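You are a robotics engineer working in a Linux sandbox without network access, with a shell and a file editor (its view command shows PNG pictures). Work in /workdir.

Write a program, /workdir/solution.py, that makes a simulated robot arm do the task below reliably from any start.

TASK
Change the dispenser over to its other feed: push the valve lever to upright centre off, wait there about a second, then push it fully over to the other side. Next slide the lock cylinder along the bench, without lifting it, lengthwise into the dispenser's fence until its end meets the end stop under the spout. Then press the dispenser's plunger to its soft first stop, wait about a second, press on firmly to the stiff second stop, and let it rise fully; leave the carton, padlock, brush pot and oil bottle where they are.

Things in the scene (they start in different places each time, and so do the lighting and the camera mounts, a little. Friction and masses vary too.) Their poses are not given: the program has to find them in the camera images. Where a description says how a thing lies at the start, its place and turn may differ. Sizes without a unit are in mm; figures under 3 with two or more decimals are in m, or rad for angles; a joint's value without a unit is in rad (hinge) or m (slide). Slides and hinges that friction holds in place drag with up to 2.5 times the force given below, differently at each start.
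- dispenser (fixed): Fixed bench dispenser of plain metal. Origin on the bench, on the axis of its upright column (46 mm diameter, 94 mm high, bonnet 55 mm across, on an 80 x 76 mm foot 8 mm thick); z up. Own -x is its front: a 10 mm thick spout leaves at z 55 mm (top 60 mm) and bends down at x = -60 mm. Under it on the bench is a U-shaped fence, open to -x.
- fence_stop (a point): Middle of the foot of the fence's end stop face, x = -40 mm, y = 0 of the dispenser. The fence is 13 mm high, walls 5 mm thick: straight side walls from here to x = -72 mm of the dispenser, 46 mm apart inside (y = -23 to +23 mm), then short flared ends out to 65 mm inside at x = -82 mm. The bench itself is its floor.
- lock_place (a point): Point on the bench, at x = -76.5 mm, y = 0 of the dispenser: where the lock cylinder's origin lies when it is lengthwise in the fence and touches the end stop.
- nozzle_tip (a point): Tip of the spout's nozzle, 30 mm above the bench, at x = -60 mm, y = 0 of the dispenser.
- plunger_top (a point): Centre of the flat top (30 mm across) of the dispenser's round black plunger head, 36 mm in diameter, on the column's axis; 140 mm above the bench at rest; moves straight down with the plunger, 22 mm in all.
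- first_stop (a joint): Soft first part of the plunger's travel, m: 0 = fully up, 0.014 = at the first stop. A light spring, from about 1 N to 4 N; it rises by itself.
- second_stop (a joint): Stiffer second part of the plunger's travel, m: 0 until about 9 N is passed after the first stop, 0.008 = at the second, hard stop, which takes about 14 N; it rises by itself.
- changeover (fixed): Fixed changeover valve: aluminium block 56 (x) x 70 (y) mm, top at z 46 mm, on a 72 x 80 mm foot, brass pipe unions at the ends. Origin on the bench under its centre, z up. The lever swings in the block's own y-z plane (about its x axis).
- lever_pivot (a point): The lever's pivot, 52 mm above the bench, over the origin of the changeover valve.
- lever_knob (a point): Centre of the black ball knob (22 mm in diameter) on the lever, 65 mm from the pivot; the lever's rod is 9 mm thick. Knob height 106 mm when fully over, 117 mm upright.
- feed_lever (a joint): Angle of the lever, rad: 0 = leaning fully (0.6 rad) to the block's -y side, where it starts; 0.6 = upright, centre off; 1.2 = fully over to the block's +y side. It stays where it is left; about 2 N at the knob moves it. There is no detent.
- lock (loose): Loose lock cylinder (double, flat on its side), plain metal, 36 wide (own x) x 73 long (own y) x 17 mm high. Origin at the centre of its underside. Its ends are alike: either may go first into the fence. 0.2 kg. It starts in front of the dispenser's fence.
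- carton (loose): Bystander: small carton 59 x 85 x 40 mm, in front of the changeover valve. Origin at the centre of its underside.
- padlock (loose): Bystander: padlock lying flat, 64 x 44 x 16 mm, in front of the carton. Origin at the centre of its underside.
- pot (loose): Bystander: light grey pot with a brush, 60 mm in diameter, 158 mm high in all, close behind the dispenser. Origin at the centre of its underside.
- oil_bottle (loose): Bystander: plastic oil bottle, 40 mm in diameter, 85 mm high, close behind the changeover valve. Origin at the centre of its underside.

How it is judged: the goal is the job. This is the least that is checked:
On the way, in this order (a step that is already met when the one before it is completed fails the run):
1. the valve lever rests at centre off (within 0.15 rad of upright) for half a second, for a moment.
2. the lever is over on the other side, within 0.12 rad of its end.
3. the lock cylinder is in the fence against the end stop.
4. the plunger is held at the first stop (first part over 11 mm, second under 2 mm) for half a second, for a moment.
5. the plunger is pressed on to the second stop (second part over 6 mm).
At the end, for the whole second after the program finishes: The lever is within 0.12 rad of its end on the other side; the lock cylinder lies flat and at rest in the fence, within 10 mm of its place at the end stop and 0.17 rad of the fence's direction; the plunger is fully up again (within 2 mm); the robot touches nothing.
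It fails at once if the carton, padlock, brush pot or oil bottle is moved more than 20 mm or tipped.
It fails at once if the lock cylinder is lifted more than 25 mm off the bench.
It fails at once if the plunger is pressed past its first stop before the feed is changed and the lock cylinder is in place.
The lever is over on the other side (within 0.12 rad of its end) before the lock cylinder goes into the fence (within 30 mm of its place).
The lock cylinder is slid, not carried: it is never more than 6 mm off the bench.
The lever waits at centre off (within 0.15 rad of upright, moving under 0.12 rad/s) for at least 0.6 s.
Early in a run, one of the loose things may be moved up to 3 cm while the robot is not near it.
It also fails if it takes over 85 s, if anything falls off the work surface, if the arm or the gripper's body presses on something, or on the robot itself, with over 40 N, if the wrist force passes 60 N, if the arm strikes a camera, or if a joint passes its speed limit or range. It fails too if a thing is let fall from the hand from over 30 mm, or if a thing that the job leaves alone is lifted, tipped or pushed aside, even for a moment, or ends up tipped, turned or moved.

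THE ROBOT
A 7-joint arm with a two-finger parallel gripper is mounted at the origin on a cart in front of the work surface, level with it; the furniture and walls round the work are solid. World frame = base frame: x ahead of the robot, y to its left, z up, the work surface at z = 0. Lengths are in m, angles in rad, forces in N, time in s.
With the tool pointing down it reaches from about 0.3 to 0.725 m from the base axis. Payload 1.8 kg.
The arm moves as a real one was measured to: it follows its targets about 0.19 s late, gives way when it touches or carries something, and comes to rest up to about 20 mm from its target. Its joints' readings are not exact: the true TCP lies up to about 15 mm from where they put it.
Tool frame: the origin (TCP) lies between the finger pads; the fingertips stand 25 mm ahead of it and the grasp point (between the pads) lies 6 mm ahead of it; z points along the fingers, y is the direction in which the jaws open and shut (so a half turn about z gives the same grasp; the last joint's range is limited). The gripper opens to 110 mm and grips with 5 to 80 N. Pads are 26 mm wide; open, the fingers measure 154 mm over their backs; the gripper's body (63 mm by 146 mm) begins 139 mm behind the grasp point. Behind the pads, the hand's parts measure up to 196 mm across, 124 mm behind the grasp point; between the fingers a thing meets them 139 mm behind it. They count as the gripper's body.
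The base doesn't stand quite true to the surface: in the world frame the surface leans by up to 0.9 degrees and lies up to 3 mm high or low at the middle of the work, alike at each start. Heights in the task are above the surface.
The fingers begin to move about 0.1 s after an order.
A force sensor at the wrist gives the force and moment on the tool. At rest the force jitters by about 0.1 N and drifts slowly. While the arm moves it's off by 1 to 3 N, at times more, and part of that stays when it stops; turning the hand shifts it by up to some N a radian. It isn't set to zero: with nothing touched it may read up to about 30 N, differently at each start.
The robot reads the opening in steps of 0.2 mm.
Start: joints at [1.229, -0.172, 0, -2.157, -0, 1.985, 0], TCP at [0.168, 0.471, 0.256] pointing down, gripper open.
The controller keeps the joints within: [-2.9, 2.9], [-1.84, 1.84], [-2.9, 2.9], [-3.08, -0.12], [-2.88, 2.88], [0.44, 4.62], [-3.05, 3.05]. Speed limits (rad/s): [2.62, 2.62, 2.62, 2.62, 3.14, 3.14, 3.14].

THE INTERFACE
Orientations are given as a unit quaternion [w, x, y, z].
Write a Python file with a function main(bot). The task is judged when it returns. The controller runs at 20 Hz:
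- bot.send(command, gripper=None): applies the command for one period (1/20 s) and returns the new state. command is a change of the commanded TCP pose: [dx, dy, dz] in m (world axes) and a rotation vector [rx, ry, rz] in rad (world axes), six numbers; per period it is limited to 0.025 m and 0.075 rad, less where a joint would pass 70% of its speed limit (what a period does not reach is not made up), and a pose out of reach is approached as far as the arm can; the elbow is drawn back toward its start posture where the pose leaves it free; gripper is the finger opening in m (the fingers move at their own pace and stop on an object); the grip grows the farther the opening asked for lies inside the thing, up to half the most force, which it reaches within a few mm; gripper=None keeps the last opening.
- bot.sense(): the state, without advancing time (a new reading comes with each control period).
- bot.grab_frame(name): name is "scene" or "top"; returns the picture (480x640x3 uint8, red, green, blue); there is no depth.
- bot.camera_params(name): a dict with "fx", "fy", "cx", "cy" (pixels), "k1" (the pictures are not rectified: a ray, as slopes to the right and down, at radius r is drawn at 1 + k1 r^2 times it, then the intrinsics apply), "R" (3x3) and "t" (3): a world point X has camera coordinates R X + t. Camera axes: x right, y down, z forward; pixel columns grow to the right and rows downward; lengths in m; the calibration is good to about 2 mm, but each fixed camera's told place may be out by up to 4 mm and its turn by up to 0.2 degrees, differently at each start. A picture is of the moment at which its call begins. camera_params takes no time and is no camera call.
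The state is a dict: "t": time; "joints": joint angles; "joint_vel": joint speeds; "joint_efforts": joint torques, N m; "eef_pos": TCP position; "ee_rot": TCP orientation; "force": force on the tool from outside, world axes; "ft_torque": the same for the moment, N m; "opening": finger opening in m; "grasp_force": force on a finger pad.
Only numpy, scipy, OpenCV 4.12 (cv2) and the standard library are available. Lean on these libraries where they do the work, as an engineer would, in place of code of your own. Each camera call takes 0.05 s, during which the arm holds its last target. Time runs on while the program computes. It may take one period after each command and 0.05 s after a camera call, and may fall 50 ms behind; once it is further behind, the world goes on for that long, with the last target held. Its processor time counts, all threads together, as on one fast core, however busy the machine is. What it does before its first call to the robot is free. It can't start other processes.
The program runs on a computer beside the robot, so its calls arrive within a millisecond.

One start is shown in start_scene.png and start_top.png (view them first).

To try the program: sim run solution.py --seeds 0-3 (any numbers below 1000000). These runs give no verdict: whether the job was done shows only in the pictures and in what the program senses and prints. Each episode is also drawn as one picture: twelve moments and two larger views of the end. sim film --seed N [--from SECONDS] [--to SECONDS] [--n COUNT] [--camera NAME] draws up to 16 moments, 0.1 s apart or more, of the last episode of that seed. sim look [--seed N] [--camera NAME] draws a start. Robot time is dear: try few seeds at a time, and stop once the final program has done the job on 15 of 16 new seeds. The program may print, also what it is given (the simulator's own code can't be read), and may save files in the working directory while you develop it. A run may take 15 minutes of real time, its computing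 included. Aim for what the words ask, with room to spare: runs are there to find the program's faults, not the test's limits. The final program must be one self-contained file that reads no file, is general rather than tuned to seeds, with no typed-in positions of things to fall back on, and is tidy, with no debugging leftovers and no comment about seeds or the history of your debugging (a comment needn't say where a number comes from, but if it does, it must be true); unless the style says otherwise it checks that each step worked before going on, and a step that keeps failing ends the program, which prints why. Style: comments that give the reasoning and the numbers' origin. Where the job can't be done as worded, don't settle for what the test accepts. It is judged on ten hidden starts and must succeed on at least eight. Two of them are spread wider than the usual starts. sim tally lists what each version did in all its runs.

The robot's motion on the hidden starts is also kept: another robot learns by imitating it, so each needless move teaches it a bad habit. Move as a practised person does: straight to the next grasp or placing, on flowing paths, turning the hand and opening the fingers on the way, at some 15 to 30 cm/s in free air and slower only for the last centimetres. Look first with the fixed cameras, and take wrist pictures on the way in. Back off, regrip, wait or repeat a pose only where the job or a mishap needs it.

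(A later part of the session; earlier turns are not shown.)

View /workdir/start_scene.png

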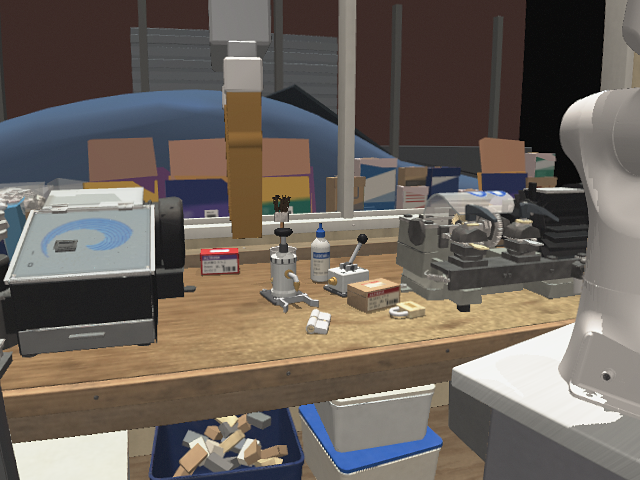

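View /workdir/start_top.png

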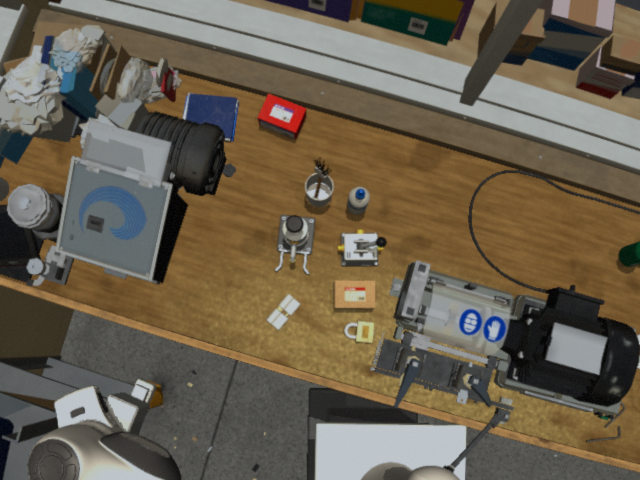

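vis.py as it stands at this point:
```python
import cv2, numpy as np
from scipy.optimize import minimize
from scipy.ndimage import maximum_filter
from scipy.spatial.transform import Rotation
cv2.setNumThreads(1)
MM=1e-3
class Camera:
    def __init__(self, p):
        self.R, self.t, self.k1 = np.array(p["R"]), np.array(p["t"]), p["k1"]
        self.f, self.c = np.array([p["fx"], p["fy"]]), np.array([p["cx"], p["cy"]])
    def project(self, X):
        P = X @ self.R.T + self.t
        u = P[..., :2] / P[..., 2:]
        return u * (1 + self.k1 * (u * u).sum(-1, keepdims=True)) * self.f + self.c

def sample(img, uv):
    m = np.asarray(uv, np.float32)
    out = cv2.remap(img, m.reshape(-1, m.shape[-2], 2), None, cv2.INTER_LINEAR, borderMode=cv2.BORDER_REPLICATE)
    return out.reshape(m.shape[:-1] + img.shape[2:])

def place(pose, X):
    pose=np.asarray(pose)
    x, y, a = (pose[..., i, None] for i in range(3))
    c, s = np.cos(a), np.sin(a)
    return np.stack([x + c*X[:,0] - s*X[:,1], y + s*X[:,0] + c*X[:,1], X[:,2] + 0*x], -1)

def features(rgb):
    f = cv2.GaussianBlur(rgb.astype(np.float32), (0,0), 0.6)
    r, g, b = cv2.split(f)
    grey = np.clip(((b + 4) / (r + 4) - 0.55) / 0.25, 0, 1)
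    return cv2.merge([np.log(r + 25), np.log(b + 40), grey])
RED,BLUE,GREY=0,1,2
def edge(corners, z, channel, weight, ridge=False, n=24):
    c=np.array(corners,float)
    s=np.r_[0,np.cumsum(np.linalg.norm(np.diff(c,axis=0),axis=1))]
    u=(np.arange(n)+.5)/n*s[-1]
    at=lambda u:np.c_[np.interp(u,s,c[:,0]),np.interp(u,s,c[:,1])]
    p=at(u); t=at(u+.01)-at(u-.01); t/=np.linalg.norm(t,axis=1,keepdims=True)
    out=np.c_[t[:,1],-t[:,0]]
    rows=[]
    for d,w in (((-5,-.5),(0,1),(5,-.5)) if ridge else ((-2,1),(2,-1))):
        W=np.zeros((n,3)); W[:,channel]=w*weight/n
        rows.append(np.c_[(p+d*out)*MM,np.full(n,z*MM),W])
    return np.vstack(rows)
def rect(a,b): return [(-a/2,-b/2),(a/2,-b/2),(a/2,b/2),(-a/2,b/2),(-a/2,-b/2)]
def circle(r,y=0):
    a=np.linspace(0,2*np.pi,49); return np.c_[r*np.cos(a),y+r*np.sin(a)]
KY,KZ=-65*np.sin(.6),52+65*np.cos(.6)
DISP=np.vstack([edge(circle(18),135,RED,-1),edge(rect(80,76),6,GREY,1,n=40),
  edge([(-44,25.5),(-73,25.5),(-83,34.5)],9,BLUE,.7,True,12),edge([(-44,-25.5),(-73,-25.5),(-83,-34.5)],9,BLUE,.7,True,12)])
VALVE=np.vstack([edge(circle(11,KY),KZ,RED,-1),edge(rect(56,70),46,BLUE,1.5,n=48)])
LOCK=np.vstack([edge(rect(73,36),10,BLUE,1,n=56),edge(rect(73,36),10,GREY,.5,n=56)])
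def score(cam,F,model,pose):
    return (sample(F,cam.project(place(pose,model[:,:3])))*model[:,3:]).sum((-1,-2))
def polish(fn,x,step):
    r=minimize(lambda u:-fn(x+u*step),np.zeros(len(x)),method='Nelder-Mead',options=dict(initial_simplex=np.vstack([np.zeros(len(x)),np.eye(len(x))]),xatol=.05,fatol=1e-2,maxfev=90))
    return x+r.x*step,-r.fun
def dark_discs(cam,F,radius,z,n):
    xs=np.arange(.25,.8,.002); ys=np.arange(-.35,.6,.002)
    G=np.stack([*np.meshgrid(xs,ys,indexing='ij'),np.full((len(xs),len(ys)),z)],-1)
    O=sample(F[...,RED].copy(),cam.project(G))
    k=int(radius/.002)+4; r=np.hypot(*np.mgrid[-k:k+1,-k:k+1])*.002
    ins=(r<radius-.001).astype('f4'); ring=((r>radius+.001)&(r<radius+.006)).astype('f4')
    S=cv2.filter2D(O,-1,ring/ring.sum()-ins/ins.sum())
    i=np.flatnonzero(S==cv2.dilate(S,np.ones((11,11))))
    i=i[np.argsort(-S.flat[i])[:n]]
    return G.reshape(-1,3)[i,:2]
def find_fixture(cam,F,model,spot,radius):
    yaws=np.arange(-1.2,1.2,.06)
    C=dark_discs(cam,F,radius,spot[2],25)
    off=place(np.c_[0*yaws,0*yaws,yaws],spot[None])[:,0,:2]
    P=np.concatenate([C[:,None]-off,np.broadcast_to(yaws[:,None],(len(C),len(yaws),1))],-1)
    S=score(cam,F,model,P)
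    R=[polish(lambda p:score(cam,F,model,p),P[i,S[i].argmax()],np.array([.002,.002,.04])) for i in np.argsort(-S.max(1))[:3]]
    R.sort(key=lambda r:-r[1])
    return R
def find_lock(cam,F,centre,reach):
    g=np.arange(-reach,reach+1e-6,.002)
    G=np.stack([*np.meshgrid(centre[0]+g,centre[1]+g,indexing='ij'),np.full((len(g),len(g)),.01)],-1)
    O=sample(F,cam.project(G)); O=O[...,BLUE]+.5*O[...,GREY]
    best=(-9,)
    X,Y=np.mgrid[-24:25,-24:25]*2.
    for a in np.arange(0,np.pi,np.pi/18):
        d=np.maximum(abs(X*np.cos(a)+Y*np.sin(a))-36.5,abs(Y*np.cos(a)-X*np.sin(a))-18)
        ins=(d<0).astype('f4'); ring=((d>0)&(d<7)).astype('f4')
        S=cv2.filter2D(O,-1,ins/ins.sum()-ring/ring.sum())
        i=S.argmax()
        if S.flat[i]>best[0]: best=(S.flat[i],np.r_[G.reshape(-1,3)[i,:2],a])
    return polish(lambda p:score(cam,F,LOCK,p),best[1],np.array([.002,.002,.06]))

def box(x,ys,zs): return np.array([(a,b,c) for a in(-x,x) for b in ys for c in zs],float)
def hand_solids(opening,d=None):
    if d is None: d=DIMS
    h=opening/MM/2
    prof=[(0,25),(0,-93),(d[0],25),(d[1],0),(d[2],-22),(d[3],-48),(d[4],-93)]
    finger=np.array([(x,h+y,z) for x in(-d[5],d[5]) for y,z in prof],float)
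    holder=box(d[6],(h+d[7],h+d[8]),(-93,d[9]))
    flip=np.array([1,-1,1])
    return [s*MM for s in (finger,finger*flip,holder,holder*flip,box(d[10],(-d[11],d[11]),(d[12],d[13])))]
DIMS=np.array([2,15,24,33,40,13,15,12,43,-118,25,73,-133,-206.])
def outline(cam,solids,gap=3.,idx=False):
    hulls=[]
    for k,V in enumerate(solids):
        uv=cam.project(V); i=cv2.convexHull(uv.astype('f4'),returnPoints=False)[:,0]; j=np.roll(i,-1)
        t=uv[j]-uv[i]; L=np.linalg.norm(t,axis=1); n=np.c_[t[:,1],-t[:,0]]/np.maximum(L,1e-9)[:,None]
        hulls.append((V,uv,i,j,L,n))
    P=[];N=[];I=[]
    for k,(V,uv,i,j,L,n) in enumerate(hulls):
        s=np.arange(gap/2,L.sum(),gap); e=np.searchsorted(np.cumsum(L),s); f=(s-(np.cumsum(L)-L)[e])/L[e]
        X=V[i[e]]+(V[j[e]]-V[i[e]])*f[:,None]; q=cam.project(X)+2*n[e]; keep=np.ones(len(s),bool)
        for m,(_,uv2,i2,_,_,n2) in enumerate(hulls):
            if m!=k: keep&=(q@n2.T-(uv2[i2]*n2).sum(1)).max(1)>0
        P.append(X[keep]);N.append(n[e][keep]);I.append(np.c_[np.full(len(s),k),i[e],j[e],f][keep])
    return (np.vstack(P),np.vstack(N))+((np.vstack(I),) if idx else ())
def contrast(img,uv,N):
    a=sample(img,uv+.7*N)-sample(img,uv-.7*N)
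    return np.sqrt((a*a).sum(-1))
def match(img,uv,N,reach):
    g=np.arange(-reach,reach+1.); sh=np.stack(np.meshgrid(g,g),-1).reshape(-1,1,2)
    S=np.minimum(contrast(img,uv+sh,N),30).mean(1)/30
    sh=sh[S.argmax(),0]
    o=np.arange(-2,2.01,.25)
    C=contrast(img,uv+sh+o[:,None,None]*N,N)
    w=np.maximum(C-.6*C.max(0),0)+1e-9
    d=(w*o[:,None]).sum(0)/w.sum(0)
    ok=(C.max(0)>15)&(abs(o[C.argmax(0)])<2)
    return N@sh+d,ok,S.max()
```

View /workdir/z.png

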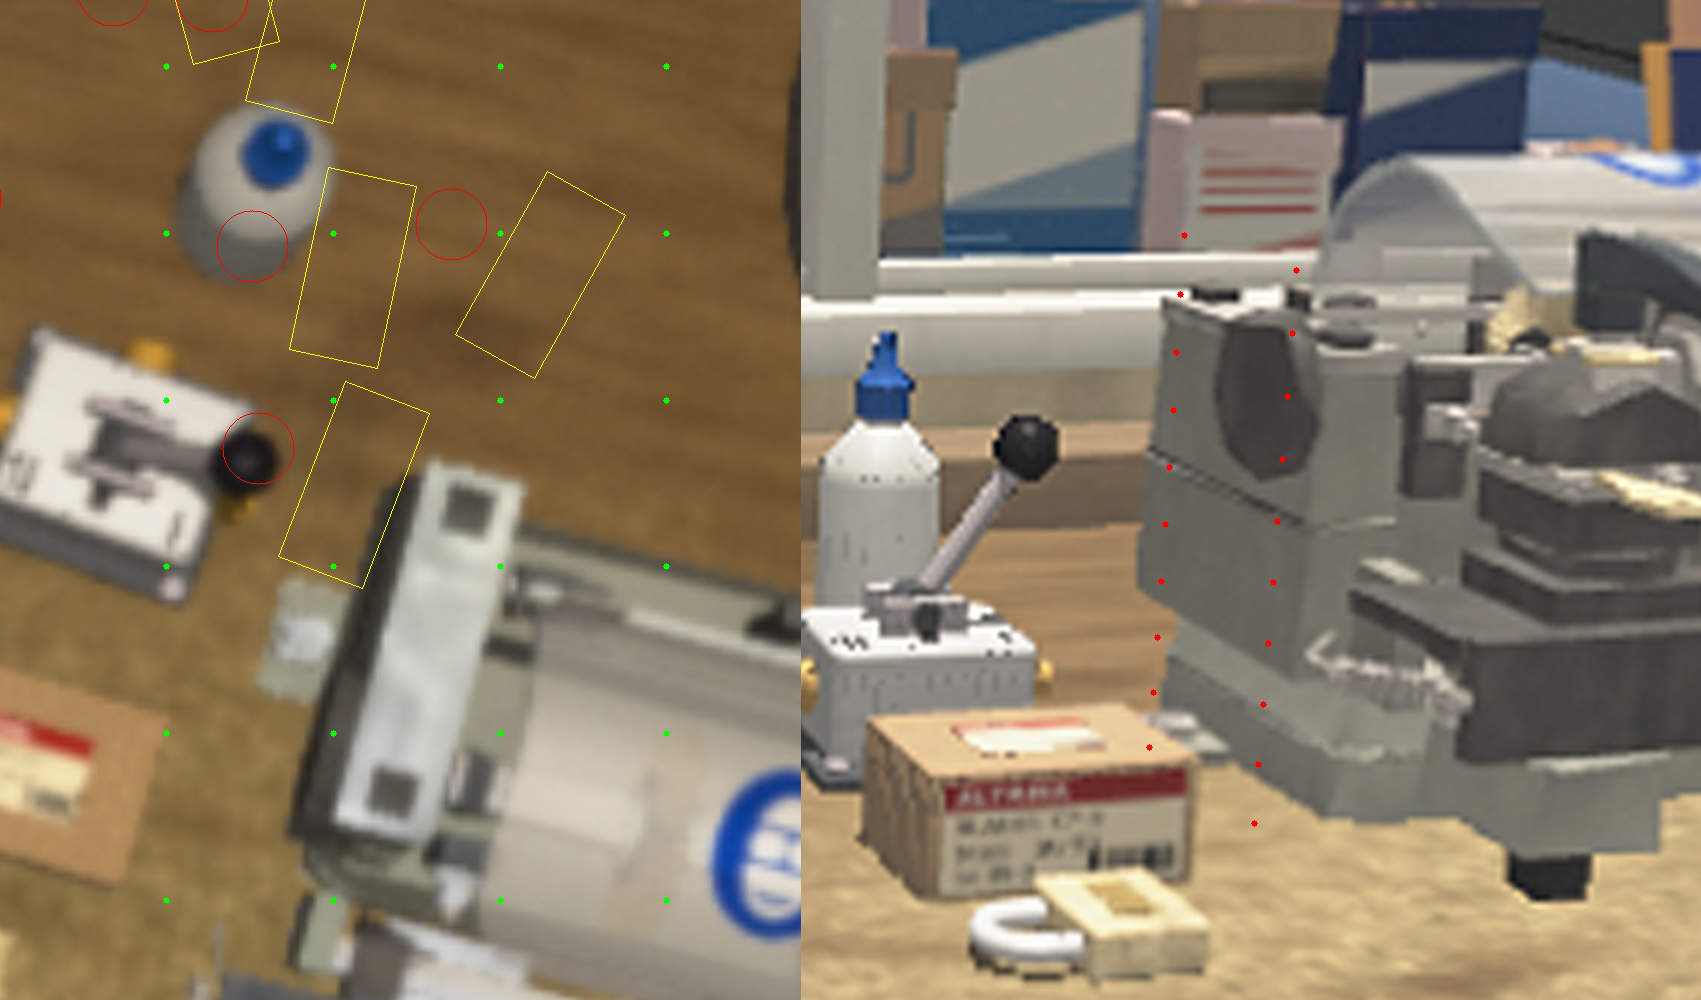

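```bash
cd /workdir; cat > solution.py <<'E'
"""Change a dispenser's feed, slide a lock cylinder into its fence, press its plunger.

The top camera finds the things and defines the frame all targets are given in. The scene
camera is registered to that frame. On every approach both cameras watch the hand, which
corrects what the joint readings get wrong. Contacts are finished by force.

Lengths are in m unless multiplied by MM. Sizes of things are the task's; sizes of the hand
that the task doesn't give were measured in pictures of it.
"""
from collections import deque

import cv2
import numpy as np
from scipy.interpolate import interp1d
from scipy.ndimage import gaussian_filter1d
from scipy.optimize import minimize
from scipy.spatial.transform import Rotation

cv2.setNumThreads(1)  # processor time of all threads counts, so more of them gain nothing

MM = 1e-3
PERIOD = 0.05
LAG = 0.19                 # the arm follows its target this late
TIP = 25 * MM              # fingertips ahead of the TCP
PAD_HALF = 13.5 * MM       # half a finger's width

LEVER_END = 0.6            # lever angles here count from upright: it goes from -0.6 to +0.6
KNOB_RADIUS = 11 * MM
LOCK_WIDTH = 36 * MM
LOCK_PLACE = -76.5 * MM    # x of the seated lock's centre, in the dispenser's frame
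PLUNGER_TOP = 140 * MM

CRUISE = 0.26              # m/s in free air
BUMP = 10.0                # N: an unplanned contact; the sensor is off by up to 3 N in motion
TRIES = 3


class StepFailed(Exception):
    """A step can't be done; the message says why."""


def place(pose, points):
    """World coordinates of points given in a frame (x, y, yaw) on the bench; poses may be stacked."""
    x, y, yaw = (np.asarray(pose)[..., i, None] for i in range(3))
    px, py, pz = np.atleast_2d(points).T
    c, s = np.cos(yaw), np.sin(yaw)
    return np.stack([x + c * px - s * py, y + s * px + c * py, pz + 0 * x], -1)


def local(pose, point):
    """x and y of a world point in a frame (x, y, yaw) on the bench."""
    return place((0, 0, -pose[2]), [*(point[:2] - pose[:2]), 0])[0, :2]


def wrap(angle, period=2 * np.pi):
    return (angle + period / 2) % period - period / 2


def knob_centre(angle):
    """The knob in the valve's frame: 65 mm from a pivot 52 mm above the bench."""
    return np.array([0, 65 * np.sin(angle), 52 + 65 * np.cos(angle)]) * MM


# ---------------------------------------------------------------- pictures

RED, BLUE, GREY = range(3)


class Camera:
    def __init__(self, params):
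        self.R, self.t, self.k1 = np.array(params["R"]), np.array(params["t"]), params["k1"]
        self.focal = np.array([params["fx"], params["fy"]])
        self.centre = np.array([params["cx"], params["cy"]])

    def project(self, points):
        p = points @ self.R.T + self.t
        ray = p[..., :2] / p[..., 2:]
        return ray * (1 + self.k1 * (ray * ray).sum(-1, keepdims=True)) * self.focal + self.centre


def sample(image, pixels):
    """Bilinear image values at an array of pixel positions."""
    pixels = np.asarray(pixels, np.float32)
    values = cv2.remap(image, pixels.reshape(-1, *pixels.shape[-2:]), None, cv2.INTER_LINEAR,
                       borderMode=cv2.BORDER_REPLICATE)
    return values.reshape(pixels.shape[:-1] + image.shape[2:])


def features(picture):
    """Three channels whose steps hardly change with the light.

    RED (log) is low only on black parts, BLUE (log) is high only on bright metal, and GREY is
    1 on anything colourless and 0 on the wood, which has about half as much blue as red.
    """
    r, _, b = cv2.split(cv2.GaussianBlur(picture.astype(np.float32), (0, 0), 0.6))
    grey = np.clip(((b + 4) / (r + 4) - 0.55) / 0.25, 0, 1)
    return cv2.merge([np.log(r + 25), np.log(b + 40), grey])


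def polish(score, start, step):
    """Climb from a grid search's best point; returns the point and its score."""
    n = len(start)
    best = minimize(lambda u: -score(start + u * step), np.zeros(n), method="Nelder-Mead",
                    options=dict(initial_simplex=np.vstack([np.zeros(n), np.eye(n)]),
                                 xatol=0.08, fatol=0.01, maxfev=70))
    return start + best.x * step, -best.fun


def grid(*axes):
    return np.stack(np.meshgrid(*axes, indexing="ij"), -1)


def circle(radius, count=48):
    angle = np.linspace(0, 2 * np.pi, count + 1)
    return radius * np.c_[np.cos(angle), np.sin(angle)]


def rectangle(length, width):
    return np.array([(-1, -1), (1, -1), (1, 1), (-1, 1), (-1, -1)]) * [length / 2, width / 2]


# ---------------------------------------------------------------- things, seen from the top

STEP = ((-2, 1), (2, -1))                  # (mm outward, weight): inside less outside
RIDGE = ((-5, -0.5), (0, 1), (5, -0.5))    # a thin wall less what lies either side of it


def probes(line, height, channel, weight, count, profile=STEP):
    """Rows (x, y, z, a weight per channel) that sum the contrast across a line given in mm."""
    length = np.r_[0, np.cumsum(np.linalg.norm(np.diff(line, axis=0), axis=1))]
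    at = interp1d(length, line, axis=0)
    s = (np.arange(count) + 0.5) / count * length[-1]
    along = at(s + 0.01) - at(s - 0.01)
    outward = along[:, ::-1] * [1, -1] / np.linalg.norm(along, axis=1, keepdims=True)
    return np.vstack([np.c_[(at(s) + offset * outward) * MM, np.full(count, height * MM),
                            np.tile(np.eye(3)[channel] * share * weight / count, (count, 1))]
                      for offset, share in profile])


FENCE_WALL = np.array([(-44, 25.5), (-73, 25.5), (-83, 34.5)])
HEAD_CENTRE = np.array([0, 0, 135]) * MM
KNOB_START = knob_centre(-LEVER_END)
DISPENSER = np.vstack([probes(circle(18), HEAD_CENTRE[2] / MM, RED, -1, 24),
                       probes(rectangle(80, 76), 6, GREY, 1, 40),
                       probes(FENCE_WALL, 9, BLUE, 0.7, 12, RIDGE),
                       probes(FENCE_WALL * [1, -1], 9, BLUE, 0.7, 12, RIDGE)])
VALVE = np.vstack([probes(circle(11) + KNOB_START[:2] / MM, KNOB_START[2] / MM, RED, -0.6, 24),
                   probes(rectangle(56, 70), 46, BLUE, 2, 48)])
LOCK = np.vstack([probes(rectangle(73, 36), 10, BLUE, 1, 56),
                  probes(rectangle(73, 36), 10, GREY, 0.5, 56)])


def top_score(camera, image, model, pose):
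    return (sample(image, camera.project(place(pose, model[:, :3]))) * model[:, 3:]).sum((-1, -2))


def blob_response(image, edge_distance, margin):
    """Mean inside a shape less the mean in a band round it, with the shape at every pixel."""
    inside = edge_distance < 0
    band = (edge_distance > 0) & (edge_distance < margin)
    return cv2.filter2D(image, -1, inside / inside.sum() - band / band.sum())


def find_fixture(camera, image, model, spot, radius, taken=None):
    """Pose and score of a fixture that carries a round black part at `spot`.

    Every dark disc of that size within the arm's reach is a candidate, unless it lies on the
    fixture already found at `taken`; the whole model then picks the candidate and its turn.
    """
    cell = 2 * MM
    plane = grid(np.arange(0.25, 0.8, cell), np.arange(-0.35, 0.6, cell), [spot[2]])[:, :, 0]
    kernel = np.arange(-13, 14) * cell
    darkness = -blob_response(sample(image[..., RED].copy(), camera.project(plane)),
                              np.hypot(kernel[:, None], kernel) - radius, 6 * MM)
    peak = darkness == cv2.dilate(darkness, np.ones((11, 11)))
    if taken is not None:
        peak &= np.linalg.norm(plane[..., :2] - taken[:2], axis=-1) > 55 * MM
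    discs = plane[peak][np.argsort(-darkness[peak])[:25]] * [1, 1, 0]
    turns = grid([0], [0], np.arange(-1.5, 1.5, 0.06)).reshape(-1, 3)
    poses = discs[:, None] + turns - place(turns, spot)[:, 0] * [1, 1, 0]
    scores = top_score(camera, image, model, poses)
    return max((polish(lambda pose: top_score(camera, image, model, pose),
                       poses[i, scores[i].argmax()], [cell, cell, 0.04])
                for i in np.argsort(-scores.max(1))[:3]), key=lambda fit: fit[1])


def find_lock(camera, image, centre, reach):
    """Pose and score of the best lock-sized patch of bright metal within `reach` of `centre`."""
    cell, border = 2 * MM, 24   # the border, in cells, holds half the lock and the band round it
    span = np.arange(-round(reach / cell) - border, round(reach / cell) + border + 1) * cell
    plane = grid(centre[0] + span, centre[1] + span, [10 * MM])[:, :, 0]
    metal = sample(image, camera.project(plane)) @ np.float32([0, 1, 0.5])
    inner = np.s_[border:-border, border:-border]
    x, y = np.mgrid[-border:border + 1, -border:border + 1] * cell
    found = []
    for yaw in np.arange(0, np.pi, np.pi / 18):
        c, s = np.cos(yaw), np.sin(yaw)
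        distance = np.maximum(abs(c * x + s * y) - 36.5 * MM, abs(c * y - s * x) - 18 * MM)
        response = blob_response(metal, distance, 7 * MM)[inner]
        found.append((response.max(), *plane[inner].reshape(-1, 3)[response.argmax(), :2], yaw))
    return polish(lambda pose: top_score(camera, image, LOCK, pose),
                  np.array(max(found)[1:]), [cell, cell, 0.06])


# ---------------------------------------------------------------- outlines of convex solids

def prism(half_length, profile):
    """Corners of a (y, z) profile in mm, drawn out along x."""
    return np.array([(x, y, z) for x in (-half_length, half_length) for y, z in profile]) * MM


LOCK_SOLID = prism(36.5, [*(circle(8.5, 12) + [9.5, 8.5]), (-18, 3.5), (-18, 13.5)])  # barrel, web
HEAD_SOLID = np.array([(x, y, z) for radius, z in ((15, 140), (18, 137), (18, 130), (15, 127))
                       for x, y in circle(radius, 16)]) * MM
KNOB_SOLID = np.array([(x, y, z) for radius, z in circle(KNOB_RADIUS, 24)[:-1] if radius > 0
                       for x, y in circle(radius, 24)])
# The hand in the tool frame; finger and holder are those of the +y side with the jaws shut.
FINGER = prism(13.8, [(0, 25), (1, 25), (15, 0), (24, -22), (34, -48), (40, -93), (0, -93)])
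HOLDER = prism(14, [(13.3, -93), (42, -93), (42, -121.3), (13.3, -121.3)])
HOUSING = prism(24.2, [(-72.3, -136.5), (72.3, -136.5), (72.3, -208.3), (-72.3, -208.3)])
WRIST_CAP = np.c_[circle(33.4)[:-1], np.full(48, -398.5)] * MM   # dark disc on top of the wrist


def outline(camera, solids, spacing):
    """World points on the joint outline of convex solids, and its outward normals in the picture."""
    hulls = []
    for corners in solids:
        pixels = camera.project(corners)
        ring = cv2.convexHull(pixels.astype(np.float32), returnPoints=False)[:, 0]
        ring = np.r_[ring, ring[0]]
        sides = np.diff(pixels[ring], axis=0)
        lengths = np.linalg.norm(sides, axis=1) + 1e-9
        normals = sides[:, ::-1] * [1, -1] / lengths[:, None]
        hulls.append((corners[ring], np.r_[0, np.cumsum(lengths)], normals,
                      (pixels[ring[:-1]] * normals).sum(1)))
    points, directions = [], []
    for hull in hulls:
        corners, length, normals, _ = hull
        s = np.arange(spacing / 2, length[-1], spacing)
        on_edge = np.stack([np.interp(s, length, axis) for axis in corners.T], -1)
        outward = normals[np.searchsorted(length, s) - 1]
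        beside = camera.project(on_edge) + 2 * outward
        free = np.ones(len(s), bool)
        for other in hulls:
            if other is not hull:
                free &= (beside @ other[2].T - other[3]).max(1) > 0
        points.append(on_edge[free])
        directions.append(outward[free])
    return np.vstack(points), np.vstack(directions)


def step_score(channel, pixels, normals):
    """Mean of inside less outside along an outline; outlines may be stacked."""
    return (sample(channel, pixels - normals) - sample(channel, pixels + normals)).mean(-1)


def match_edges(picture, pixels, normals, reach):
    """How far along its normal each outline point lies from the picture's edge, and which have one.

    The outline is first shifted as a whole, by up to `reach` pixels, so that single points
    don't settle on edges of the background.
    """
    image = picture.astype(np.float32)

    def contrast(at):
        step = sample(image, at + 0.7 * normals) - sample(image, at - 0.7 * normals)
        return np.sqrt(np.einsum("...c,...c", step, step))

    span = np.arange(-reach, reach + 1)
    shifts = grid(span, span).reshape(-1, 1, 2)
    shift = shifts[np.minimum(contrast(pixels + shifts), 30).mean(1).argmax(), 0]
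    offsets = np.linspace(-2, 2, 17)
    profile = contrast(pixels + shift + offsets[:, None, None] * normals)
    peak = np.maximum(profile - 0.6 * profile.max(0), 0) + 1e-9
    found = (profile.max(0) > 15) & (abs(offsets[profile.argmax(0)]) < 2)   # noise is 2 grey levels
    return normals @ shift + offsets @ peak / peak.sum(0), found


# ---------------------------------------------------------------- where things are

class Bench:
    """Poses (x, y, yaw) of the dispenser, the valve and the lock."""

    def __init__(self, bot):
        self.bot = bot
        self.top, self.scene = (Camera(bot.camera_params(name)) for name in ("top", "scene"))
        for _ in range(TRIES):
            missing = self._find_things(features(bot.grab_frame("top")))
            if not missing:
                break
        else:
            raise StepFailed(f"the top camera doesn't show the {missing}")
        self._register_scene(features(bot.grab_frame("scene")))

    def _find_things(self, image):
        """Returns the name of a thing that wasn't found, if there is one."""
        self.dispenser, score = find_fixture(self.top, image, DISPENSER, HEAD_CENTRE, 18 * MM)
        if score < 1.0:
            return "dispenser"
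        self.valve, score = find_fixture(self.top, image, VALVE, KNOB_START, KNOB_RADIUS, self.dispenser)
        if score < 0.7:
            return "valve"
        before_fence = place(self.dispenser, [-0.17, 0, 0])[0]
        self.lock, self.lock_top_score = find_lock(self.top, image, before_fence, 0.09)
        return "lock cylinder" if self.lock_top_score < 0.5 else None

    def _outline(self, solid, pose):
        points, normals = outline(self.scene, [place(pose, solid)], 1.5)
        return self.scene.project(points), normals

    def _register_scene(self, image):
        """Shift the scene camera's picture until knob, plunger and lock lie where the top one put them.

        The two cameras' told poses disagree by up to about 5 pixels. The same search tells on
        which side of the lock its barrel lies.
        """
        black, grey = -image[..., RED], image[..., GREY].copy()
        fixed = [(black, *self._outline(KNOB_SOLID + KNOB_START, self.valve)),
                 (black, *self._outline(HEAD_SOLID, self.dispenser))]
        shifts = grid(np.arange(-8., 9), np.arange(-8., 9)).reshape(-1, 2)
        fits = []
        for lock in (self.lock, self.lock + [0, 0, np.pi]):
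            parts = fixed + [(grey, *self._outline(LOCK_SOLID, lock))]

            def score(shift):
                return sum(step_score(channel, pixels + shift[..., None, :], normals)
                           for channel, pixels, normals in parts)
            fits.append((*polish(score, shifts[score(shifts).argmax()], 0.7), lock))
        shift, _, self.lock = max(fits, key=lambda fit: fit[1])
        self.scene.centre = self.scene.centre + shift
        # What the scene camera still makes of the lock's pose is a bias, taken off later looks.
        pose, self.lock_scene_score = self._lock_in_scene(grey, self.lock, 3 * MM, 0)
        self.lock_bias = pose - self.lock

    def _lock_in_scene(self, grey, guess, reach, turn):
        def score(pose):
            return step_score(grey, *self._outline(LOCK_SOLID, pose))

        span = np.arange(-reach, reach + 1e-6, 3 * MM)
        moves = grid(span, span, [0]).reshape(-1, 3)
        centre = np.r_[guess[:2], 8 * MM]
        shifts = self.scene.project(centre + moves) - self.scene.project(centre)
        found = []
        for yaw in np.arange(-turn, turn + 1e-6, 0.1):
            pixels, normals = self._outline(LOCK_SOLID, guess + [0, 0, yaw])
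            scores = step_score(grey, pixels[::2] + shifts[:, None], normals[::2])
            found.append((scores.max(), *(guess + moves[scores.argmax()] + [0, 0, yaw])))
        return polish(score, np.array(max(found)[1:]), [2 * MM, 2 * MM, 0.05])

    def refind_lock(self, reach=42 * MM):
        """Update the lock's pose: from the top if the arm leaves it in view, else from the side."""
        pose, score = find_lock(self.top, features(self.bot.grab_frame("top")), self.lock, reach)
        if score > 0.8 * self.lock_top_score:
            pose[2] = self.lock[2] + wrap(pose[2] - self.lock[2], np.pi)
            self.lock = pose
            return True
        grey = features(self.bot.grab_frame("scene"))[..., GREY].copy()
        pose, score = self._lock_in_scene(grey, self.lock + self.lock_bias, reach, 0.5)
        if score < 0.6 * self.lock_scene_score:
            return False
        pose -= self.lock_bias
        if np.linalg.norm((pose - self.lock)[:2]) > 4 * MM:   # less is within the side view's scatter
            self.lock = pose
        return True

    def _black_part(self, solid, pose, centres):
        """Index of the place among `centres` where the scene camera sees a black part, or None."""
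        black = -features(self.bot.grab_frame("scene"))[..., RED]
        pixels, normals = self._outline(solid + centres[len(centres) // 2], pose)
        shifts = self.scene.project(place(pose, centres))
        shifts -= shifts[len(centres) // 2].copy()
        slack = grid([-1, 0, 1], [-1, 0, 1]).reshape(-1, 1, 2)   # what registration leaves over
        scores = step_score(black, pixels + shifts[:, None, None] + slack, normals).max(1)
        return scores

    def lever_angle(self):
        """The lever's angle as the scene camera sees it, or None if the knob is hidden."""
        angles = np.linspace(-0.7, 0.7, 141)
        scores = self._black_part(KNOB_SOLID, self.valve, np.array([knob_centre(a) for a in angles]))
        return angles[scores.argmax()], scores.max()
E
cat > t5.py <<'E'
from u import *; from solution import *; import time
np.set_printoptions(precision=2,suppress=True,linewidth=200)
class B:
    def __init__(s,d): s.d=d; s.k=0
    def camera_params(s,n): return s.d[n][0]
    def grab_frame(s,n): return s.d[n][1][s.k]
O=[]
for i in range(16):
    d=load(i); t=time.process_time(); b=Bench(B(d)); t=time.process_time()-t
    F=features(d['scene'][1][0]); sh=[]
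    big=cv2.resize(d['scene'][1][0],None,fx=5,fy=5,interpolation=cv2.INTER_CUBIC); row=[]
    for ch,so,po in((-F[...,0],KNOB_SOLID+KNOB_START,b.valve),(-F[...,0],HEAD_SOLID,b.dispenser),(F[...,2].copy(),LOCK_SOLID,b.lock)):
        p,n=b._outline(so,po); r=polish(lambda s:step_score(ch,p+s,n),np.zeros(2),.7); sh+=[*r[0],r[1]]
        for u in p: cv2.circle(big,tuple((u*5+2).round().astype(int)),1,(255,0,0),-1)
        c=(p.mean(0)*5).astype(int); w=120 if so is LOCK_SOLID else 80; row.append(big[c[1]-70:c[1]+70,c[0]-w:c[0]+w])
    O.append(np.hstack(row))
    print(i,'%.2f'%t,b.scene.centre-[d['scene'][0]['cx'],d['scene'][0]['cy']],np.array(sh),b.lock_bias*[1e3,1e3,1],'%.2f %.2f'%(b.lock[2],top_score(b.top,features(d['top'][1][0]),VALVE,b.valve)),np.array(b.lever_angle()))
O+=[O[0]*0]*2
save('z.png',np.vstack([np.hstack(O[k*3:k*3+3]) for k in range(6)]))
E
python3 t5.py
```

View /workdir/z.png

```text
0 3.15 [2.58 0.27] [-1.46 -1.32  0.54  0.23 -0.21  0.66  0.3   0.79  0.43] [-4.34  2.59  0.01] 5.19 1.26 [-0.58  0.52]
1 1.87 [ 0.66 -0.02] [-0.11 -0.83  0.93  0.59  0.01  0.89  0.03  1.36  0.53] [-5.82  3.86 -0.03] 0.56 1.41 [-0.55  0.92]
2 2.54 [-0.6   1.43] [-0.4  -0.1   0.86  1.06 -0.2   0.97  1.09  1.99  0.42] [-9.33  4.34 -0.01] 0.08 1.19 [-0.59  0.83]
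3 2.03 [-2.54 -1.53] [ 0.33 -0.77  0.76  0.13  0.13  0.85 -0.69  2.06  0.51] [-7.62  6.66 -0.05] 0.09 1.34 [-0.61  0.74]
4 0.54 [-2.46 -1.91] [-0.55 -0.54  0.54  0.52 -0.2   0.64  0.61  0.97  0.54] [-5.34  2.81 -0.01] 0.29 1.42 [-0.62  0.53]
5 0.42 [-2.48 -0.62] [-1.39 -2.96  0.86  0.07 -0.31  0.86 -0.23  0.97  0.51] [-3.35  2.28  0.02] 0.69 1.26 [-0.49  0.81]
6 0.55 [-2.18 -1.53] [-0.08  0.    0.72  0.39 -0.79  0.55 -0.03  1.67  0.48] [-6.2   3.81  0.  ] 0.73 1.22 [-0.6   0.69]
7 0.42 [0.83 0.7 ] [ 0.14 -1.07  0.56  0.22  0.39  0.52  0.73  2.94  0.4 ] [-9.89  4.31 -0.02] 2.86 1.47 [-0.6   0.53]
8 0.40 [-2.24 -2.52] [-0.72 -0.3   0.55  1.06 -0.19  0.73  0.06  0.87  0.65] [-3.61  2.49 -0.01] 5.72 1.50 [-0.54  0.52]
9 0.47 [ 2.09 -0.23] [-0.44 -1.39  0.82  0.37  0.27  0.79  1.03  3.53  0.46] [-13.91   8.74  -0.06] 3.73 1.53 [-0.58  0.77]
10 0.57 [-1.37 -1.87] [-0.37 -0.93  0.53  2.02  0.09  0.6   1.62  2.2   0.44] [-9.22  2.42 -0.05] 0.25 1.00 [-0.55  0.51]
11 0.95 [-2.12 -0.7 ] [-0.53 -0.68  0.91  0.5  -0.01  0.95  0.27  1.61  0.53] [-6.91  3.97  0.02] 5.64 1.16 [-0.62  0.89]
12 0.40 [ 1.42 -1.48] [-1.   -1.81  0.44  0.33 -0.3   0.36 -0.03  1.22  0.61] [-5.49  3.41  0.01] 5.65 1.39 [-0.55  0.43]
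13 0.41 [ 0.33 -0.71] [-0.87 -2.74  0.82  0.39  0.2   0.77  1.02  3.3   0.49] [-0.75  0.35 -0.01] 2.86 1.11 [-0.52  0.76]
14 0.46 [ 0.15 -1.57] [-0.19 -1.14  0.58  0.73  0.08  0.51 -0.35  2.1   0.46] [-7.28  6.93 -0.05] 0.44 1.25 [-0.59  0.57]
15 0.48 [2.73 0.12] [-2.2  -1.65  0.86  0.6  -0.18  0.92  0.09  1.62  0.51] [-6.88  4.92 -0.04] 0.56 1.11 [-0.56  0.83]
```

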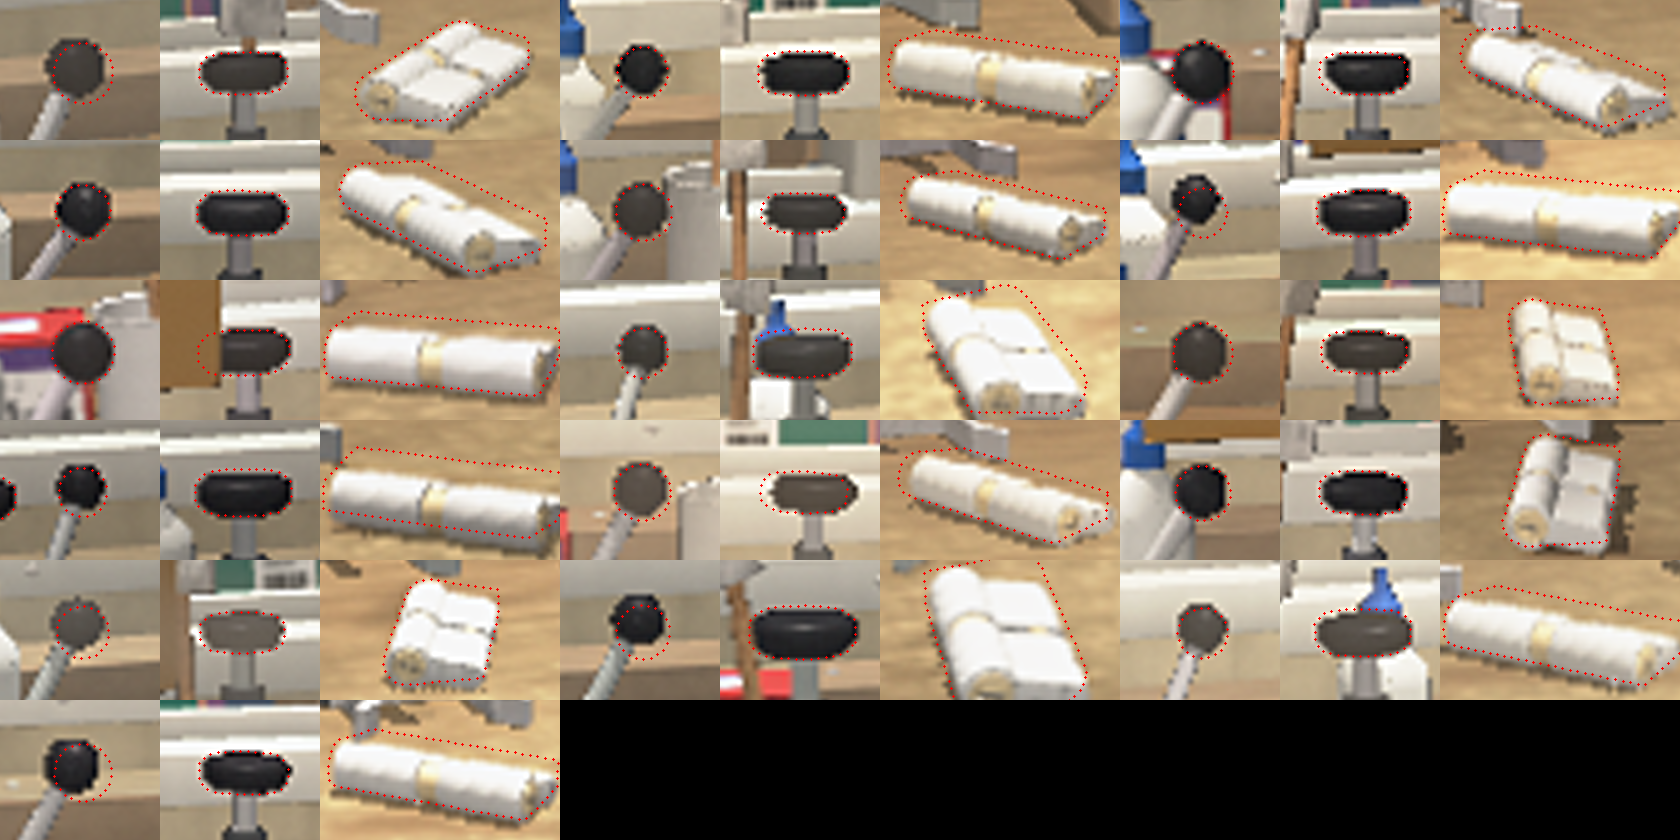

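```bash
cd /workdir; cat > t6.py <<'E'
from u import *; from solution import *; import solution as S
np.set_printoptions(precision=2,suppress=True,linewidth=200)
class B:
    def __init__(s,d): s.d=d; s.k=0
    def camera_params(s,n): return s.d[n][0]
    def grab_frame(s,n): return s.d[n][1][s.k]
O=[];Bs=[]
for i in range(16):
    d=load(i); b=Bench(B(d)); Bs.append((b,features(d['scene'][1][0])[...,2].copy()))
    x,y=np.meshgrid(np.arange(55,-55,-.3),np.arange(65,-65,-.3),indexing='ij')
    o=sample(d['top'][1][0],b.top.project(place(b.valve,np.c_[x.ravel(),y.ravel(),0*x.ravel()+46]*MM)).reshape(*x.shape,2))
    cv2.rectangle(o,(100,90),(333,277),(255,0,0),1); O.append(o)
    F=features(d['top'][1][0]); kp=probes(circle(11), KNOB_START[2] / MM, RED, -1, 24); k=place(b.valve,KNOB_START)[0]
    r=polish(lambda p:top_score(b.top,F,kp,np.r_[p,0]),k[:2],.002); print(i,local(b.valve,r[0])*1e3,r[1], find_fixture(b.top,F,VALVE,KNOB_START,.011,b.valve)[1])
save('z.png',np.vstack([np.hstack(O[k*4:k*4+4]) for k in range(4)]))
for lo,hi in((3.5,13.5),(2,12),(0,11),(0,9),(0,13),(2,10)):
    so=prism(36.5,[*(circle(8.5,12)+[9.5,8.5]),(-18,lo),(-18,hi)]); R=[]
    for b,g in Bs:
        r=[]
        for f in(0,np.pi):
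            p,n=b._outline(so,np.r_[b.lock[:2],wrap(b.lock[2],np.pi)+f]); r.append(polish(lambda s:step_score(g,p+s,n),np.array([0,1.]),.7)[1])
        R.append(r)
    R=np.array(R); print(lo,hi,R.mean(0)*10,R[:,0]-R[:,1])
E
python3 t6.py
```

View /workdir/z.png

```text
0 [ -0.55 -32.99] 0.709342360496521 0.6347532113393148
1 [ -0.21 -36.73] 0.8084055085976924 0.544455897808076
2 [ -0.64 -33.37] 0.7228841284910832 0.5394624193509419
3 [ -0.53 -36.44] 0.6578390796979265 0.48601343234380057
4 [ -0.13 -34.29] 0.7120908498764038 0.6011619567871094
5 [ -0.32 -32.2 ] 0.7112007737159729 0.5246571103731776
6 [ -0.22 -35.76] 0.5261204242706299 0.4452547947565719
7 [  0.04 -34.62] 0.7030323644479113 0.5140352964401238
8 [  0.47 -34.84] 0.7170506119728088 0.5427511652310688
9 [  0.16 -35.1 ] 0.7594123284022016 0.520571021238962
10 [ -0.22 -31.15] 0.5668244560559597 0.7713150739669805
11 [ -0.5  -33.08] 0.6985759933789568 0.5171236813068392
12 [ -0.38 -33.89] 0.7354747851689662 0.5471761941909792
13 [ -0.34 -31.88] 0.5973838567733765 0.4277025341987617
14 [  0.38 -34.73] 0.6879016757011414 0.4996686935424801
15 [  0.05 -29.69] 0.5591114163398743 0.42113401492436786
3.5 13.5 [5.06 4.55] [0.07 0.05 0.05 0.06 0.07 0.05 0.04 0.06 0.07 0.04 0.06 0.04 0.06 0.04 0.04 0.04]
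2 12 [5.89 3.85] [0.21 0.26 0.21 0.24 0.28 0.27 0.23 0.14 0.14 0.25 0.23 0.12 0.12 0.09 0.22 0.25]
0 11 [6.11 3.49] [0.28 0.32 0.31 0.32 0.35 0.34 0.28 0.21 0.17 0.28 0.3  0.16 0.17 0.14 0.24 0.33]
0 9 [5.95 3.44] [0.31 0.3  0.31 0.3  0.35 0.29 0.24 0.21 0.22 0.22 0.32 0.19 0.2  0.12 0.2  0.26]
0 13 [5.32 3.58] [0.18 0.19 0.2  0.22 0.22 0.23 0.2  0.15 0.09 0.19 0.16 0.11 0.12 0.1  0.16 0.25]
2 10 [6.09 3.75] [0.25 0.3  0.27 0.27 0.33 0.3  0.26 0.16 0.18 0.26 0.31 0.14 0.16 0.08 0.23 0.26]
```

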